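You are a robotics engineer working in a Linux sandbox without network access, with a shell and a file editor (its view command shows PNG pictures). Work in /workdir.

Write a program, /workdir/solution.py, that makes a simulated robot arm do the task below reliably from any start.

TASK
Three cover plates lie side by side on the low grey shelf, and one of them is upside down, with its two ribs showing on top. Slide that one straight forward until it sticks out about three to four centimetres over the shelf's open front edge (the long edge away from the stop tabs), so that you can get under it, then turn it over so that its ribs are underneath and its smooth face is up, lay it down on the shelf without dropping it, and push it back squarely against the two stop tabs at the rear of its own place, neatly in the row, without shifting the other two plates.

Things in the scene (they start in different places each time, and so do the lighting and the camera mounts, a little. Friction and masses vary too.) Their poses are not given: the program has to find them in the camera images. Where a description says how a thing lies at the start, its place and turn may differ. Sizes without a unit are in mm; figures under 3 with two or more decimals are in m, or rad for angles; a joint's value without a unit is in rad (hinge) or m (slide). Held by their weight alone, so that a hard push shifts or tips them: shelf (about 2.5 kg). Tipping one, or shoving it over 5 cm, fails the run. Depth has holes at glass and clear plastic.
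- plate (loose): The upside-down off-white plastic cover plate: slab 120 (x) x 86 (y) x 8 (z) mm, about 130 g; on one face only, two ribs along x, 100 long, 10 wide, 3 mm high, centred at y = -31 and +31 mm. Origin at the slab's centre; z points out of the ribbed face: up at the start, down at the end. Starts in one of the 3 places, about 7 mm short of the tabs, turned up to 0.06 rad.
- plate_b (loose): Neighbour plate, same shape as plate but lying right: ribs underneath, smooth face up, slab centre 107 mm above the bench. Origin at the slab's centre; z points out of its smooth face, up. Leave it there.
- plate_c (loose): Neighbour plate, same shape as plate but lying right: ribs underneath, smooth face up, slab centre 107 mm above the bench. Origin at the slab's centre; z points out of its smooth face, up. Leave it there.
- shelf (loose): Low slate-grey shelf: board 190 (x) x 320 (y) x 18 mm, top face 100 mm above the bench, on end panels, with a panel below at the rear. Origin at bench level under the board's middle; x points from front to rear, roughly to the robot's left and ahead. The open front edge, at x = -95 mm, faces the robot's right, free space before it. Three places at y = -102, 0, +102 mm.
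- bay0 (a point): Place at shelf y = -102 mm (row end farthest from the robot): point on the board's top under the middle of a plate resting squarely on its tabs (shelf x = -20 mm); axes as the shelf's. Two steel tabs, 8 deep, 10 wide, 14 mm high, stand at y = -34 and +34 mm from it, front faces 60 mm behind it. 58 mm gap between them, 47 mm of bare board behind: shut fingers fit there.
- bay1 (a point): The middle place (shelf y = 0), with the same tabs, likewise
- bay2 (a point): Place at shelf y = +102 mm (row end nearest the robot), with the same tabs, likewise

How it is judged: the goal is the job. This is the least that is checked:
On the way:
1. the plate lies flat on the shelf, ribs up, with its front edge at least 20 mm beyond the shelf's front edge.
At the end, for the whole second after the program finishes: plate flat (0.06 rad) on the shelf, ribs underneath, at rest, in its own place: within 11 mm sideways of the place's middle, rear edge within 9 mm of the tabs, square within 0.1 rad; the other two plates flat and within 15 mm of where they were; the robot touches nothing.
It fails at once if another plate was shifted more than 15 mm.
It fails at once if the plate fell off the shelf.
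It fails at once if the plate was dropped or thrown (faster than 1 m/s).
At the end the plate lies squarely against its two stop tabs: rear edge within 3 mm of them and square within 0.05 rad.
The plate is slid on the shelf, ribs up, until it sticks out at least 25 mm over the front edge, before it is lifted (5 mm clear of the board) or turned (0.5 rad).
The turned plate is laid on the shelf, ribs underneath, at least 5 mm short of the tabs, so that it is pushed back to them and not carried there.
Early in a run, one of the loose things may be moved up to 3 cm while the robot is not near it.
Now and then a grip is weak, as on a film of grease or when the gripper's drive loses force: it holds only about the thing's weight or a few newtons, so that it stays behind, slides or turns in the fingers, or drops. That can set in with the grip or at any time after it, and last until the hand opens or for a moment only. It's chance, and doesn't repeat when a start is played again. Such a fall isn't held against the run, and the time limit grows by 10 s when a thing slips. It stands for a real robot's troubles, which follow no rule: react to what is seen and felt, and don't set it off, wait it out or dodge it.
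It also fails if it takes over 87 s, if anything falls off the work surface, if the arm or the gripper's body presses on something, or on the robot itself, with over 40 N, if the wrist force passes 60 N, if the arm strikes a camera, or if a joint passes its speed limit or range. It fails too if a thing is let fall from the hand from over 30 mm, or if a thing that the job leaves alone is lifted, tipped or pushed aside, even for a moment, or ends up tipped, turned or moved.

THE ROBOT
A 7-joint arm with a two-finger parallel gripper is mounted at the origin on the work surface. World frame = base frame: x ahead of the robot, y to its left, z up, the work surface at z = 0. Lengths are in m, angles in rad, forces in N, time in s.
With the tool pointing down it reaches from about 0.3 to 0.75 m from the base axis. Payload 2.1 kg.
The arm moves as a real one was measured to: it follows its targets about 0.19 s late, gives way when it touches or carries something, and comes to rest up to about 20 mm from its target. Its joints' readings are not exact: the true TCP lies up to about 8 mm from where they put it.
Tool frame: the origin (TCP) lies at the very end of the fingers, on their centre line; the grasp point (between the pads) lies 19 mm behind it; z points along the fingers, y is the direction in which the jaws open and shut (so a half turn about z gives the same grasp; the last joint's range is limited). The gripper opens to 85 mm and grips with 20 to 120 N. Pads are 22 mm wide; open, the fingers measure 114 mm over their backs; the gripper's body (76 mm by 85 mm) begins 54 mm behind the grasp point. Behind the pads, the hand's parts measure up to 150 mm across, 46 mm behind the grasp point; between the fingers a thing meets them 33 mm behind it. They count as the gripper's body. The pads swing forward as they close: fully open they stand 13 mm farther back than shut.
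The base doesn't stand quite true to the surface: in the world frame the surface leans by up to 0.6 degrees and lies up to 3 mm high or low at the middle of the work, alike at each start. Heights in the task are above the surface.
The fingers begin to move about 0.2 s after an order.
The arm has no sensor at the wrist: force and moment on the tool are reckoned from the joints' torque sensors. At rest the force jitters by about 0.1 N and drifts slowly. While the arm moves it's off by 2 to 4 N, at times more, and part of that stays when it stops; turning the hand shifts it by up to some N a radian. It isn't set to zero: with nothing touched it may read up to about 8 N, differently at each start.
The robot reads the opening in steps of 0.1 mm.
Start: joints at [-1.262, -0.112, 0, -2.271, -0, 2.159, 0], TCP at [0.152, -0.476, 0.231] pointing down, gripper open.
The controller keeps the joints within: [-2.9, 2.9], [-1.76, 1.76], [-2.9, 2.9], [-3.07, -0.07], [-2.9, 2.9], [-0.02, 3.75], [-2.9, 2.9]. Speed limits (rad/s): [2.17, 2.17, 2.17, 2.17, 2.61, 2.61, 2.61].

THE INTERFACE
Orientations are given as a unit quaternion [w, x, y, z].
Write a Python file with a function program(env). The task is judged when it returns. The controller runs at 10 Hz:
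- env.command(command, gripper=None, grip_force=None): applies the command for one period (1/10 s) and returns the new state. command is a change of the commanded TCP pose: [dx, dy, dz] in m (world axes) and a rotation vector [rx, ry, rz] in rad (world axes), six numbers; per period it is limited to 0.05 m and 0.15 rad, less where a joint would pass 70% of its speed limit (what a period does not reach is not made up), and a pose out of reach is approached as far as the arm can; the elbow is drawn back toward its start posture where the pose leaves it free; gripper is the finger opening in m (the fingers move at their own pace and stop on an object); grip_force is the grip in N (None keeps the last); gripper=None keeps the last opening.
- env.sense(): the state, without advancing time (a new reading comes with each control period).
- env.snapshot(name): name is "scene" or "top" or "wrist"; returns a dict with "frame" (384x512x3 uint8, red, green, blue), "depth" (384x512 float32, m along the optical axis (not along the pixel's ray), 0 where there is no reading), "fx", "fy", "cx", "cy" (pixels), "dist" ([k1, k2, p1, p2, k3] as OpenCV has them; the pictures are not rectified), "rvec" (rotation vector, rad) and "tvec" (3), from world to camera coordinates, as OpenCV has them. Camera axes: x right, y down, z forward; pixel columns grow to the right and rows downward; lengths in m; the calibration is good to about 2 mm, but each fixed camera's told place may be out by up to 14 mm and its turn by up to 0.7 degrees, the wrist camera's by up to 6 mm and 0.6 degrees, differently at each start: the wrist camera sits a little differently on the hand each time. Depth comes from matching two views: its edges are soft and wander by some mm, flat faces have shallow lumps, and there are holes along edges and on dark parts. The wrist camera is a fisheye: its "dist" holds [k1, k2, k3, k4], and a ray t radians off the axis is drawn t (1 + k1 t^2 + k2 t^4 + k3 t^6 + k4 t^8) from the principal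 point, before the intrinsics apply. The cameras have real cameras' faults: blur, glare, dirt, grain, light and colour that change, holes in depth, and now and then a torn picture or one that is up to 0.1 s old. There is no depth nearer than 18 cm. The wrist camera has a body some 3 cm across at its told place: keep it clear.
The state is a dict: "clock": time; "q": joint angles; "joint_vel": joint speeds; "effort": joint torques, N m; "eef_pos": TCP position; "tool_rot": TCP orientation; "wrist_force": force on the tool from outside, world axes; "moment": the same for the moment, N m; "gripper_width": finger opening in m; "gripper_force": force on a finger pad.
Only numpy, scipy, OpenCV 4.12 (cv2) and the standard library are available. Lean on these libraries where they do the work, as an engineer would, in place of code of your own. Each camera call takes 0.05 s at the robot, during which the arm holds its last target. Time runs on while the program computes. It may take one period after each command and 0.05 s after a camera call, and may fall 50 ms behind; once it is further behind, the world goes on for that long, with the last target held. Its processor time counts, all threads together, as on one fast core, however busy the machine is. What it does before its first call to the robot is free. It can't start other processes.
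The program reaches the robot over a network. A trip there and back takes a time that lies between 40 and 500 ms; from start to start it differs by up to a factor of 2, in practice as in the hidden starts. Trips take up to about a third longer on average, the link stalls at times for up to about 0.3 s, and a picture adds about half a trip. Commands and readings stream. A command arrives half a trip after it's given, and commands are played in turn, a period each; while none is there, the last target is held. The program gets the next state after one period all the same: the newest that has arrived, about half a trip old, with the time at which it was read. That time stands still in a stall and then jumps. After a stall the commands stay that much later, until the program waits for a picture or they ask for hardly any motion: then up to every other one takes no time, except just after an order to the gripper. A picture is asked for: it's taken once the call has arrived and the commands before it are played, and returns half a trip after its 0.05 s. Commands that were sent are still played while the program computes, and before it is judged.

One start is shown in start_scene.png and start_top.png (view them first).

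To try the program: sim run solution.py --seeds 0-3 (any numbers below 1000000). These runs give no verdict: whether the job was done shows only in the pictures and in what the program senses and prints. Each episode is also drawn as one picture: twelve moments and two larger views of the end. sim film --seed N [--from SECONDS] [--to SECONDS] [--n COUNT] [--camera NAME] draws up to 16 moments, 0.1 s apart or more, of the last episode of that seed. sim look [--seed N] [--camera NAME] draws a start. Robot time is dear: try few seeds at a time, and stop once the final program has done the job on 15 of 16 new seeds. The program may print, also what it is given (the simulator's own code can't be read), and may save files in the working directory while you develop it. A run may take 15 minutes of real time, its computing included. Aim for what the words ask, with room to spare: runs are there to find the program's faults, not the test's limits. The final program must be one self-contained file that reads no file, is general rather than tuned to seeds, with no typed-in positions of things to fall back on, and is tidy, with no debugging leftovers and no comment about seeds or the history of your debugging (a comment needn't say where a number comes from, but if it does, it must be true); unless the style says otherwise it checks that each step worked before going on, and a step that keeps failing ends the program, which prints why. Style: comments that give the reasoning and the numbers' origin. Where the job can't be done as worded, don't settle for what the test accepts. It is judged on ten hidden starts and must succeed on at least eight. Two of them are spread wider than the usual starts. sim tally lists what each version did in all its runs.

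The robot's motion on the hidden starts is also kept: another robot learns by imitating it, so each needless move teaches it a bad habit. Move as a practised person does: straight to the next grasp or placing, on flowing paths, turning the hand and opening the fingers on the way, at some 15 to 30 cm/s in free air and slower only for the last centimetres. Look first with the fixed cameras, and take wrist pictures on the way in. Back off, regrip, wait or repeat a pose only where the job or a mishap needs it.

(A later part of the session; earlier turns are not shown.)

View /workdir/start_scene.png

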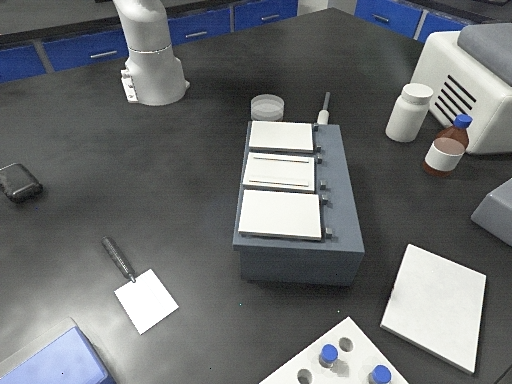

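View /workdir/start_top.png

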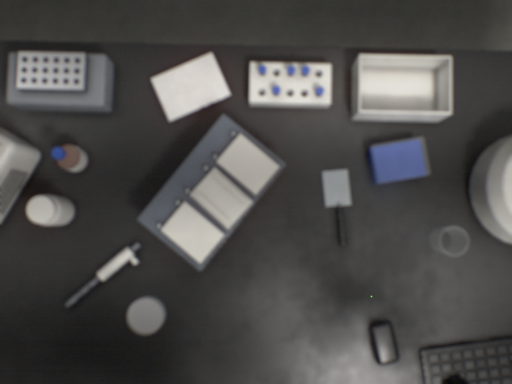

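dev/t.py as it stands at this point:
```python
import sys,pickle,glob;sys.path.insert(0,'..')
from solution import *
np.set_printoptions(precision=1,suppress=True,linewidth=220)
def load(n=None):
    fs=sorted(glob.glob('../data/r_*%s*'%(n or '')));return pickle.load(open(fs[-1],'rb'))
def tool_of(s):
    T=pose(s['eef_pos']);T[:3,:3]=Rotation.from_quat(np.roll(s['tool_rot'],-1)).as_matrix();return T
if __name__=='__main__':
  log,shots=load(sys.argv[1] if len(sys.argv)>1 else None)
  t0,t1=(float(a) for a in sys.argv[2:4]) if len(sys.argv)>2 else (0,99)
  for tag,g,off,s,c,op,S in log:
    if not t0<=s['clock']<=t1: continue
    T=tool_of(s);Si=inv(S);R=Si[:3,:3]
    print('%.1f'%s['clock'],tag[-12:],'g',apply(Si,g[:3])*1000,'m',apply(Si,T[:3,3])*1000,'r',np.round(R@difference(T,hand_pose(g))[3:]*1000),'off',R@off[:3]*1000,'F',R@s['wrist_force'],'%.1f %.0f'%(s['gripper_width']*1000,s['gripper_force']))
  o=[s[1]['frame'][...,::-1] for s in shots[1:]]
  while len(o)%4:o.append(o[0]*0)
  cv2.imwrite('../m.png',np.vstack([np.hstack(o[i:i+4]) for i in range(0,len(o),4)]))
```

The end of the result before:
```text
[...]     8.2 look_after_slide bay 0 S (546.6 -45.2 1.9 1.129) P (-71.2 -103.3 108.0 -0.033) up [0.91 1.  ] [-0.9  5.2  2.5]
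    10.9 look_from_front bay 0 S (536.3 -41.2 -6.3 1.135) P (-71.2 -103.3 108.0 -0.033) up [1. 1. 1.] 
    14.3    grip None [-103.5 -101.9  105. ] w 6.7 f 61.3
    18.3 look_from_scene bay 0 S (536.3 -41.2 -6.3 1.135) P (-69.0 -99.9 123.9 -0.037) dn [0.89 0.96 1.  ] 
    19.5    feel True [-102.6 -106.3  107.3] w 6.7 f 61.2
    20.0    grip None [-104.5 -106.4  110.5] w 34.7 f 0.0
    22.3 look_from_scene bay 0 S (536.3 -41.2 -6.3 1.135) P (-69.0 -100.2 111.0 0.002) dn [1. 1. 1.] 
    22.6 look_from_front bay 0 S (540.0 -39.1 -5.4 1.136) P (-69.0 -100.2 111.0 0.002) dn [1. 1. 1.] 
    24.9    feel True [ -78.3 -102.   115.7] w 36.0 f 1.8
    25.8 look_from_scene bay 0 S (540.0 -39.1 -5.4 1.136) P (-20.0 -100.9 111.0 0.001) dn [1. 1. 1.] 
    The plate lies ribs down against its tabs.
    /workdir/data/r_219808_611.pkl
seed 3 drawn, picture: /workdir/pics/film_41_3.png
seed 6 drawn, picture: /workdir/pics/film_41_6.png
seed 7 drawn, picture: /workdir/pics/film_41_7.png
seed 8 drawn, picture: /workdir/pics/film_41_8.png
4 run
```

```bash
cd /workdir/dev; python3 t.py 808_273 5.8 8.3 | tr -s ' '; python3 t.py 808_273 18.3 25.3 | tr -s ' '; python3 t.py 808_622 18.5 20.2 | tr -s ' '; python3 rp.py 808_273 808_138 | cut -c1-150
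```

View /workdir/m.png

```text
5.8 ide_out.feel g [ 50.9 0.3 101.2] m [ 50.1 -1.4 104. ] r [2. 1. 3.] off [-0.2 0.9 4. ] F [-0.8 5.1 1.7] 0.0 0
5.9 ide_out.feel g [50.9 0.3 99.4] m [ 50.1 -1.1 102.9] r [1. 2. 3.] off [-0.3 0.7 4. ] F [-0.3 4.8 1.4] 0.0 0
6.0 ide_out.feel g [50.9 0.3 97.6] m [ 50. -0.8 101.9] r [-0. 3. 4.] off [-0.4 0.6 4. ] F [-0.2 4.7 1.4] 0.0 0
6.1 ide_out.feel g [50.9 0.3 95.8] m [ 49.9 -0.4 100.1] r [-2. 4. 4.] off [-0.5 0.5 4. ] F [0. 5. 1.9] 0.0 0
6.2 ide_out.feel g [50.9 0.3 94. ] m [ 49.9 -0.5 100. ] r [-2. 4. 4.] off [-0.6 0.5 4. ] F [-1.3 7.5 9.6] 0.0 4
6.3 slide_out g [ 50.9 0.3 100. ] m [ 49.9 -0.4 100. ] r [-2. 4. 2.] off [-0.8 0.4 4. ] F [-1. 7.9 10.3] 0.0 5
6.4 slide_out g [ 50.7 0.3 100.1] m [49.9 -0.4 99.9] r [-2. 4. 0.] off [-0.9 0.3 4.5] F [-1.5 8.3 11.1] 0.0 5
6.5 slide_out g [ 50.3 0.3 100.5] m [ 49.9 -0.5 100.1] r [-2. 4. -1.] off [-1. 0.2 5.2] F [-0.8 6.6 6. ] 0.0 2
6.6 slide_out g [ 49.2 0.3 101.2] m [ 49.9 -0.5 100.1] r [-2. 3. -3.] off [-1.1 0.2 5.5] F [-0.5 6. 3.8] 0.0 1
6.7 slide_out g [ 47.3 0.3 102. ] m [ 49.9 -0.4 100.1] r [-1. 3. -6.] off [-1.1 0. 5.5] F [-0.1 5.4 2.6] 0.0 1
6.8 slide_out g [ 44. 0.3 102.6] m [ 49.8 -0.5 100.2] r [-1. 2. -8.] off [-1.1 -0. 5.3] F [0.8 5.2 2. ] -0.0 0
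6.9 slide_out g [ 39.2 0.3 102.9] m [ 49.6 -0.5 100.2] r [-0. 1. -8.] off [-1. -0.1 5.2] F [1.2 5. 1.6] -0.0 0
7.0 slide_out g [ 33.5 0.3 103. ] m [ 47.7 -0.7 100.3] r [ 0. -0. -8.] off [-0.8 -0.2 5. ] F [1.9 5.1 1. ] -0.0 0
7.1 slide_out g [ 27.5 0.3 103. ] m [ 42.4 -0.9 100.2] r [ 2. -1. -7.] off [-0.5 -0.3 4.8] F [1.5 5.7 0.8] -0.0 0
7.2 slide_out g [ 21.5 0.3 103. ] m [ 36.3 -1.2 100.3] r [ 4. -1. -7.] off [-0.6 -0.5 4.5] F [0.7 5.2 1. ] -0.0 0
7.3 slide_out g [ 15.5 0.3 103. ] m [ 28.8 -1.6 100.3] r [ 4. -1. -6.] off [-0.9 -0.6 4.2] F [1.3 5. 1.4] -0.0 0
7.4 slide_out g [ 9.5 0.3 103. ] m [ 22.5 -1.7 100.3] r [ 3. -1. -6.] off [-0.9 -0.9 3.9] F [0.6 4.4 1. ] -0.0 0
7.5 slide_out g [ 4. 0.3 103. ] m [ 16.8 -1.3 100.3] r [ 2. 0. -5.] off [-1. -1.1 3.6] F [0.5 4.6 0.7] -0.0 0
7.6 slide_out g [ 0. 0.3 103. ] m [ 12.2 -0.8 100.5] r [ 2. 1. -4.] off [-1. -1.3 3.4] F [0.7 4.1 0.7] -0.0 0
7.7 slide_out g [ -2. 0.3 103. ] m [ 7.6 -0.3 100.8] r [ 1. 1. -2.] off [-0.9 -1.3 3.1] F [1.6 4.3 1.3] -0.0 0
7.8 slide_out g [ -2.5 0.3 103. ] m [ 3.2 0.2 101.2] r [ 1. 1. -2.] off [-1.1 -1.3 2.9] F [1.4 4.2 0.6] -0.0 0
7.9 e_out.settle g [ -2.5 0.3 103. ] m [ 0.6 0.6 101.7] r [ 1. 1. -1.] off [-1.2 -1.3 2.7] F [1.1 4.4 0.8] -0.0 0
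8.0 e_out.settle g [ -2.5 0.3 103. ] m [ -0.5 0.9 102.1] r [ 1. 2. -1.] off [-1.2 -1.2 2.7] F [1.3 4.6 0.8] 0.0 0
8.1 e_out.settle g [ -2.5 0.3 103. ] m [ -0.7 1.2 102.5] r [ 0. 2. -1.] off [-1. -1.1 2.6] F [1. 4.6 0.8] 0.0 0
8.2 e_out.settle g [ -2.5 0.3 103. ] m [ -0.7 1.2 102.8] r [-0. 2. -1.] off [-0.8 -0.9 2.6] F [0.7 4.5 0.6] 0.0 0
18.8 ay_down.feel g [-107.9 0. 121. ] m [-107.4 0. 120.6] r [-9. -3. 6.] off [-0.2 0.7 -0. ] F [-1.3 -1.7 -1.5] 6.7 60
18.9 ay_down.feel g [-107.9 0. 120.5] m [-107.7 -0. 120.7] r [-10. -3. 6.] off [-0.1 0.7 -0.1] F [-1.4 -1.7 -1.4] 6.7 60
19.0 ay_down.feel g [-107.9 0.2 118.8] m [-107.9 -0.2 120.7] r [-10. -3. 7.] off [-0.1 0.7 -0.2] F [-1.3 -1.4 -1.6] 6.7 60
19.1 ay_down.feel g [-107.9 0.3 116. ] m [-108. -0.9 120.6] r [-9. -2. 5.] off [-0.2 0.6 -0.1] F [-1. -1.5 -1.7] 6.7 60
19.2 ay_down.feel g [-107.9 0.4 113.1] m [-108.1 -1.5 119.5] r [-8. 1. 1.] off [-0.2 0.4 -0.1] F [-0.7 -1.7 -0.9] 6.7 60
19.3 ay_down.feel g [-107.9 0.5 110.8] m [-108.2 -1.4 117.6] r [-7. 2. -2.] off [-0.2 0.2 -0.1] F [-0.5 -2.4 -0.8] 6.7 60
19.4 ay_down.feel g [-107.9 0.5 108.9] m [-108.2 0.1 114.9] r [-4. 2. -1.] off [-0.3 -0.1 -0.1] F [-0.6 -2.7 -0.5] 6.7 60
19.5 ay_down.feel g [-107.9 0.5 107.1] m [-107.9 1.9 111.4] r [-0. 2. 1.] off [-0.3 0. -0.1] F [-0.9 -3.1 -0.6] 6.7 60
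19.6 ay_down.feel g [-107.9 0.5 105.3] m [-107.7 2.6 109.4] r [ 0. -1. 2.] off [-0.3 0.4 -0.1] F [-1.4 -2.5 2. ] 6.7 60
19.7 ay_down.feel g [-107.9 0.5 103.5] m [-107.5 2.4 109.3] r [-1. -5. 3.] off [-0.2 0.8 -0.1] F [-1.2 -2.6 1.6] 6.7 60
19.7 ay_down.grip g [-107.9 0.5 109.3] m [-107.5 2.4 109.3] r [-3. -7. 5.] off [-0.2 1. -0.1] F [-1.5 -2.5 2.3] 6.7 60
19.8 ay_down.grip g [-107.9 0.5 109.3] m [-107.5 2.3 109.2] r [ -5. -10. 6.] off [-0.2 1. -0.1] F [-1.4 -2.2 3.3] 6.7 60
20.0 ay_down.grip g [-107.9 0.5 109.3] m [-107.5 2. 109.5] r [ -5. -12. 5.] off [-0.2 1. -0.1] F [-0.8 -2.5 0.3] 6.7 60
20.1 ay_down.grip g [-107.9 0.5 109.3] m [-107.7 0.8 110.1] r [ -3. -11. 3.] off [-0.2 1. -0.1] F [-0.3 -2.2 0.1] 17.5 0
20.1 ay_down.grip g [-107.9 0.5 109.3] m [-107.7 -0. 111.1] r [ -3. -11. 2.] off [-0.2 1. -0.1] F [-0. -2. 0.1] 30.0 0
20.1 back_off g [-107.9 0.5 109.3] m [-107.7 -0. 111.1] r [ -3. -11. 2.] off [-0.2 1. -0.1] F [-0. -2. 0.1] 30.0 0
20.4 back_off g [-109.1 0.5 109.3] m [-108.2 -0.6 112.3] r [ -3. -10. 2.] off [-0.2 1. -0.1] F [-0.6 -2.2 -0.2] 36.0 0
20.5 back_off g [-114.1 0.5 109.3] m [-108.4 -0.4 112.3] r [-3. -9. 2.] off [-0.2 0.8 0.5] F [-0.3 -2.1 -0.2] 36.0 0
20.6 back_off g [-123.5 0.6 109.4] m [-108.6 -0.2 112.3] r [ 2. -9. 2.] off [-0.2 0.7 1. ] F [-0.5 -2.4 -0. ] 36.0 0
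20.6 back_off g [-134.1 0.7 109.5] m [-109.2 0.3 112.2] r [30. -8. 3.] off [-0.2 0.6 1.3] F [-0.2 -2.6 -0. ] 36.0 0
20.8 back_off g [-141.6 0.7 109.7] m [-113.1 1.4 111. ] r [93. -2. 5.] off [-0.3 0.6 1.5] F [ 0.9 -2.6 0.1] 36.0 0
20.9 back_off g [-144.9 0.7 110.2] m [-121. 1.7 109.8] r [186. 6. 5.] off [-0.5 0.8 1.5] F [-0.1 -2.9 0. ] 36.0 0
21.0 back_off g [-145.8 0.6 110.7] m [-131.7 1.6 109.5] r [281. 10. 2.] off [-0.2 0.9 1.5] F [-0.4 -1.7 -0.8] 36.0 0
21.1 back_off g [-146.1 0.6 111.2] m [-141.3 1.3 109.7] r [348. 10. -3.] off [-0.3 1.1 1.3] F [-1.5 -2.6 -1.1] 36.0 0
21.2 back_off g [-146.4 0.5 111.7] m [-146.4 1. 110.2] r [393. 7. -6.] off [-1. 1.1 1.3] F [-1.2 -3.1 -0.6] 36.0 0
21.2 back_off g [-146.8 0.4 112.3] m [-147.9 1.1 111.3] r [429. 3. -5.] off [-1.7 1.1 1.3] F [-0.7 -3.5 -0.3] 36.0 0
21.4 back_off g [-147.1 0.4 112.8] m [-147.5 1.5 112.6] r [406. -2. -0.] off [-2.2 1.1 1.5] F [-0.9 -3.8 0.9] 36.0 0
21.5 back_off g [-147.4 0.3 113.3] m [-146.7 1.1 112.5] r [418. -2. 1.] off [-2.3 1.2 1.8] F [-1.5 -2.7 1.6] 36.0 0
21.6 back_off g [-147.7 0.2 113.9] m [-145.9 0.6 112.8] r [417. -1. 2.] off [-2. 1.3 1.9] F [-1.7 -2.6 1.8] 36.0 0
21.7 back_off g [-148. 0.2 114.4] m [-145.5 0.2 113.2] r [403. -0. 3.] off [-1.7 1.3 1.9] F [-0.8 -3.4 2.6] 36.0 0
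21.8 back_off g [-148.4 0.1 114.9] m [-145.7 -0.2 113.5] r [411. 1. 2.] off [-1.4 1.2 1.9] F [-2. -3.1 3.8] 36.0 0
21.9 back_off g [-148.6 0.1 115.4] m [-146.3 -0.7 113.8] r [400. 1. 1.] off [-1.2 1.1 1.9] F [-0.5 -3. 2.9] 36.0 0
22.0 back_off g [-148.9 0. 115.8] m [-146.9 -0.8 114.2] r [359. 2. -0.] off [-1.1 0.9 1.9] F [-0.4 -2. 3.1] 36.0 0
22.1 back_off g [-149. 0. 115.9] m [-147.6 -0.6 114.7] r [280. 1. -1.] off [-1.1 0.8 1.9] F [-0.4 -1.5 3.7] 36.0 0
22.2 back_off g [-149. 0. 116.] m [-148.1 -0.3 115.3] r [182. 1. -3.] off [-1.1 0.7 1.9] F [-0.6 -1.1 4.9] 36.0 0
22.9 sh_home.feel g [-151.2 1.4 113.5] m [-151.6 1.4 114. ] r [-1. -2. -6.] off [-1.1 0.7 1.9] F [-0.8 -0.3 4.6] 36.0 0
23.1 sh_home.feel g [-150.7 1.4 113.5] m [-151.6 1.4 114. ] r [-1. -2. -6.] off [-1.1 0.7 2. ] F [-0.8 -0.4 4.8] 36.0 0
23.1 sh_home.feel g [-148.7 1.3 113.6] m [-151.5 1.3 114.1] r [-2. -2. -6.] off [-1.2 0.7 2.1] F [-0.9 -0.2 4.5] 36.0 0
23.3 sh_home.feel g [-144.7 1.2 113.8] m [-151. 1.2 114.5] r [-2. -3. -6.] off [-1.2 0.7 2.1] F [-1.5 -0.4 5.1] 36.0 0
23.4 sh_home.feel g [-139.3 1.1 114. ] m [-149.8 0.9 115. ] r [-3. -3. -5.] off [-1.2 0.7 2.3] F [-2.7 -0.4 5.3] 36.0 0
23.5 sh_home.feel g [-133.3 1. 114.2] m [-146.2 0.8 114.7] r [-3. -2. -4.] off [-1.2 0.6 2.5] F [-2.5 -1. 5.8] 36.0 0
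23.6 sh_home.feel g [-127.3 0.9 114.4] m [-141. 0.4 114.7] r [-2. -4. -3.] off [-1. 0.5 2.6] F [-2.9 -0.4 5.2] 36.0 0
23.7 sh_home.feel g [-121.3 0.8 114.6] m [-133.9 -0.1 114.6] r [-0. -6. -2.] off [-1.2 0.5 2.7] F [-2.6 -1.2 6.3] 36.0 0
23.7 sh_home.feel g [-115.3 0.6 114.8] m [-128.5 -0.5 114.5] r [ 0. -7. -2.] off [-1.1 0.3 2.7] F [-2.9 -0.9 5.6] 36.0 0
23.8 sh_home.feel g [-109.3 0.5 115. ] m [-122.8 -0.8 114.5] r [ 0. -8. -2.] off [-1. 0.1 2.7] F [-2.4 -1. 5.4] 36.0 0
24.0 sh_home.feel g [-103.3 0.4 115.3] m [-115.2 -0.9 114.6] r [-1. -7. -1.] off [-1. -0.1 2.6] F [-3. -1.6 4.2] 36.0 0
24.1 sh_home.feel g [-97.3 0.3 115.5] m [-109.9 -0.9 114.6] r [-1. -6. -1.] off [-1.2 -0.2 2.6] F [-2.9 -2.4 5.1] 36.0 0
24.2 sh_home.feel g [-91.5 0.2 115.7] m [-103.5 -0.9 114.7] r [-1. -5. -1.] off [-1. -0.4 2.5] F [-2.9 -2.3 5.4] 36.0 0
24.3 sh_home.feel g [-86.7 0.1 115.9] m [-97.5 -0.8 115. ] r [-1. -3. -1.] off [-1. -0.5 2.5] F [-3.1 -2.3 5.2] 36.0 0
24.4 sh_home.feel g [-83.2 0. 116. ] m [-91.9 -0.6 115.2] r [-1. -2. -0.] off [-1. -0.6 2.4] F [-2.6 -3. 4.8] 36.0 0
24.4 sh_home.feel g [-81.1 0. 116. ] m [-87.3 -0.3 115.3] r [-1. -1. 1.] off [-1. -0.7 2.3] F [-3.5 -2.5 5. ] 36.0 0
24.6 sh_home.feel g [-79.7 0. 116. ] m [-83.6 0. 115.4] r [-1. 0. 2.] off [-1. -0.7 2.3] F [-3.1 -2.5 4.9] 36.0 0
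24.6 sh_home.feel g [-78.4 0. 116. ] m [-81.2 0.4 115.5] r [-0. 2. 3.] off [-1. -0.7 2.2] F [-3.1 -2.9 5. ] 36.0 0
24.8 sh_home.feel g [-77.2 0. 116. ] m [-79.7 0.6 115.6] r [-0. 2. 2.] off [-1. -0.6 2.1] F [-3.2 -2.4 5. ] 36.0 0
24.8 sh_home.feel g [-75.9 0. 116. ] m [-78.9 0.7 115.9] r [-0. 2. 1.] off [-1. -0.5 2.1] F [-3.3 -2.3 5.2] 36.0 0
24.9 sh_home.feel g [-74.7 0. 116. ] m [-77.7 0.6 116.5] r [-0. 0. -0.] off [-1. -0.4 2.1] F [-3.5 -2.2 5.4] 36.0 0
25.0 sh_home.feel g [-73.4 0. 116. ] m [-76.6 0.3 116.7] r [ 0. -1. -1.] off [-1. -0.3 2.2] F [-7. -0.9 6.7] 36.0 2
25.1 sh_home.feel g [-72.1 0. 116. ] m [-76.6 -0.1 116.8] r [ 1. -2. -3.] off [-1. -0.3 2.4] F [-5.4 -1.3 5.8] 36.0 1
25.2 push_home g [-76.6 0. 116. ] m [-76.6 -0.4 116.7] r [ 1. -3. -5.] off [-1. -0.4 2.5] F [-5.7 -0.7 6.9] 36.0 1
18.6 ay_down.feel g [-103.1 107.2 109.4] m [-102.7 108.3 115.4] r [-6. 3. -2.] off [ 0.4 0.3 -1.8] F [-1.2 -2.8 -2.3] 6.6 61
18.7 ay_down.feel g [-103.1 107.2 107.6] m [-102.7 108.6 113.2] r [-5. 3. 2.] off [ 0.5 0.5 -1.8] F [-0.5 -2.1 -2.2] 6.6 61
18.8 ay_down.feel g [-103.1 107.2 105.8] m [-103.4 108.3 110.8] r [-2. 1. 2.] off [ 0.6 0.8 -1.8] F [-0.3 -1.8 -2.4] 6.6 61
18.9 ay_down.feel g [-103.1 107.2 104. ] m [-104.1 107.9 109.3] r [-0. -1. 1.] off [ 0.5 0.9 -1.8] F [-0.2 -0.9 1.2] 6.6 61
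19.0 ay_down.feel g [-103.1 107.2 102.2] m [-104. 107.7 109.3] r [ 0. -6. 0.] off [ 0.3 0.9 -1.8] F [-0.1 -1. -0.2] 6.6 61
19.1 ay_down.feel g [-103.1 107.2 100.7] m [-104. 107.5 109.2] r [ 1. -11. 0.] off [ 0.1 0.9 -1.8] F [-0.3 -1. 0.6] 6.6 61
19.2 ay_down.grip g [-103.1 107.2 109.2] m [-104. 107.3 109.1] r [ 1. -14. 0.] off [ 0. 0.9 -1.8] F [-0.8 -0.9 1.1] 6.6 61
19.3 ay_down.grip g [-103.1 107.2 109.2] m [-103.9 107.1 108.9] r [ 2. -18. 1.] off [ 0. 0.9 -1.8] F [-1.1 -0.7 1.8] 6.6 61
19.4 ay_down.grip g [-103.1 107.2 109.2] m [-103.6 106.5 109.2] r [ -0. -18. -1.] off [ 0. 0.9 -1.8] F [-0.9 -1.1 -1.7] 6.6 61
19.5 ay_down.grip g [-103.1 107.2 109.2] m [-103.4 105.8 110.5] r [ -2. -16. -2.] off [ 0. 0.9 -1.8] F [-1.1 -1.1 -1.2] 16.2 0
19.6 ay_down.grip g [-103.1 107.2 109.2] m [-103.2 105.5 112.4] r [ -2. -16. -2.] off [ 0. 0.9 -1.8] F [-1.2 -1.5 -1.7] 28.7 0
19.7 ay_down.grip g [-103.1 107.2 109.2] m [-103.3 105.3 113.9] r [ -3. -15. -2.] off [ 0. 0.9 -1.8] F [-0.9 -1.7 -1.7] 36.0 0
19.8 back_off g [-103.1 107.2 109.2] m [-103.4 105.4 114.3] r [ -3. -14. -3.] off [ 0. 0.9 -1.8] F [-1.1 -1.7 -1.6] 36.0 0
19.9 back_off g [-104.4 107.1 109.2] m [-103.3 105.6 114.3] r [ -3. -14. -3.] off [-0. 0.5 -0.7] F [-0.9 -1.8 -1.6] 36.0 0
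20.0 back_off g [-109.4 106.9 109.2] m [-103.5 105.9 113.9] r [ -3. -12. -2.] off [-0.1 0.3 0.1] F [-0.3 -1.7 -1.1] 36.0 0
20.1 back_off g [-119.1 106.5 109.2] m [-104.9 106.8 113.1] r [-2. -9. 0.] off [-0. 0.2 0.7] F [-0. -1.4 -1.1] 36.0 0
20.2 back_off g [-130.9 106. 109.2] m [-108.5 107.9 112.5] r [14. -6. 4.] off [0.1 0.2 1.1] F [-0.2 -1.4 -0.6] 36.0 0
808_273 2 first_look ok 0.28 (541.2 -74.0 3.1 1.129) [ 6. -3.] (-27.4 0.2 108.0 0.006) [100. 100. 100.] [0. 0. 0.]
808_273 3 look_from_above ok 0.06 (540.2 -86.7 1.9 1.135) [-28.  -5.] (-27.6 0.1 108.0 0.007) [100. 100.] [ 3.8  4.4 -0.9]
808_273 4 look_after_slide ok 0.02 (539.6 -81.9 0.9 1.137) [-7. -3.] (-77.9 0.6 108.0 -0.008) [ 84.8 100. ] [ 3.8  4.4 -1. ]
808_273 5 look_from_front ok 0.05 (526.5 -80.5 -10.1 1.136) [-25.  19.] (-77.9 0.6 108.0 -0.008) [ 62.5 100.  100. ] [ 3.8  4.4 -1. ]
808_273 6 look_from_scene ok 0.07 (540.7 -74.2 3.1 1.129) [ 3. -1.] (-73.9 1.8 124.0 -0.009) [ 76.8 100.   85.7] [ 3.8  4.4 -1. ]
808_273 7 look_from_scene ok 0.07 (540.7 -74.0 3.0 1.129) [ 5. -1.] (-74.2 5.7 111.0 -0.032) [100. 100. 100.] [ 3.8  4.4 -1. ]
808_273 8 look_from_front ok 0.05 (528.3 -78.0 -6.9 1.144) [-19.  13.] (-74.2 5.7 111.0 -0.032) [ 91.1 100.   96.4] [ 3.8  4.4 -1. ]
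808_273 9 look_from_scene ok 0.07 (540.7 -73.9 2.9 1.129) [ 5. -2.] (-19.9 7.7 111.0 -0.000) [100. 100. 100.] [ 3.8  4.4 -1. ]
808_138 2 first_look ok 0.14 (596.4 116.3 1.9 0.973) [5. 7.] (-27.3 103.9 108.0 0.033) [100. 100. 100.] [0. 0. 0.]
808_138 3 look_from_above ok 0.04 (610.2 105.1 1.9 0.996) [-12. -10.] (-27.3 102.6 108.0 0.034) [100.] [-0.6  3.2 -0.5]
808_138 4 look_after_slide ok 0.02 (605.6 108.5 2.1 0.994) [-1. -0.] (-68.7 103.6 108.0 0.004) [90.6] [-0.6  3.6  1.4]
808_138 5 look_from_front ok 0.04 (596.0 107.9 -4.8 0.996) [-17.   1.] (-68.7 103.6 108.0 0.004) [  0.   45.8 100. ] [-0.6  3.6  1.4]
808_138 6 look_from_scene ok 0.07 (596.3 115.5 2.7 0.973) [ 3. 11.] (-69.3 91.9 124.5 -0.021) [ 91.1 100.  100. ] [-0.6  3.6  1.4]
808_138 7 look_from_scene ok 0.07 (596.0 115.7 2.8 0.973) [ 4. 13.] (-67.5 105.3 111.0 -0.004) [ 98.2 100.  100. ] [-0.6  3.6  1.4]
808_138 8 look_from_front ok 0.04 (594.1 111.9 -1.4 0.999) [-15.   2.] (-67.5 105.3 111.0 -0.004) [ 83.9  80.4 100. ] [-0.6  3.6  1.4]
808_138 9 look_from_scene ok 0.08 (596.1 115.9 2.6 0.972) [ 3. 13.] (-19.6 109.2 111.0 0.007) [ 96.4 100.  100. ] [-0.6  3.6  1.4]
```

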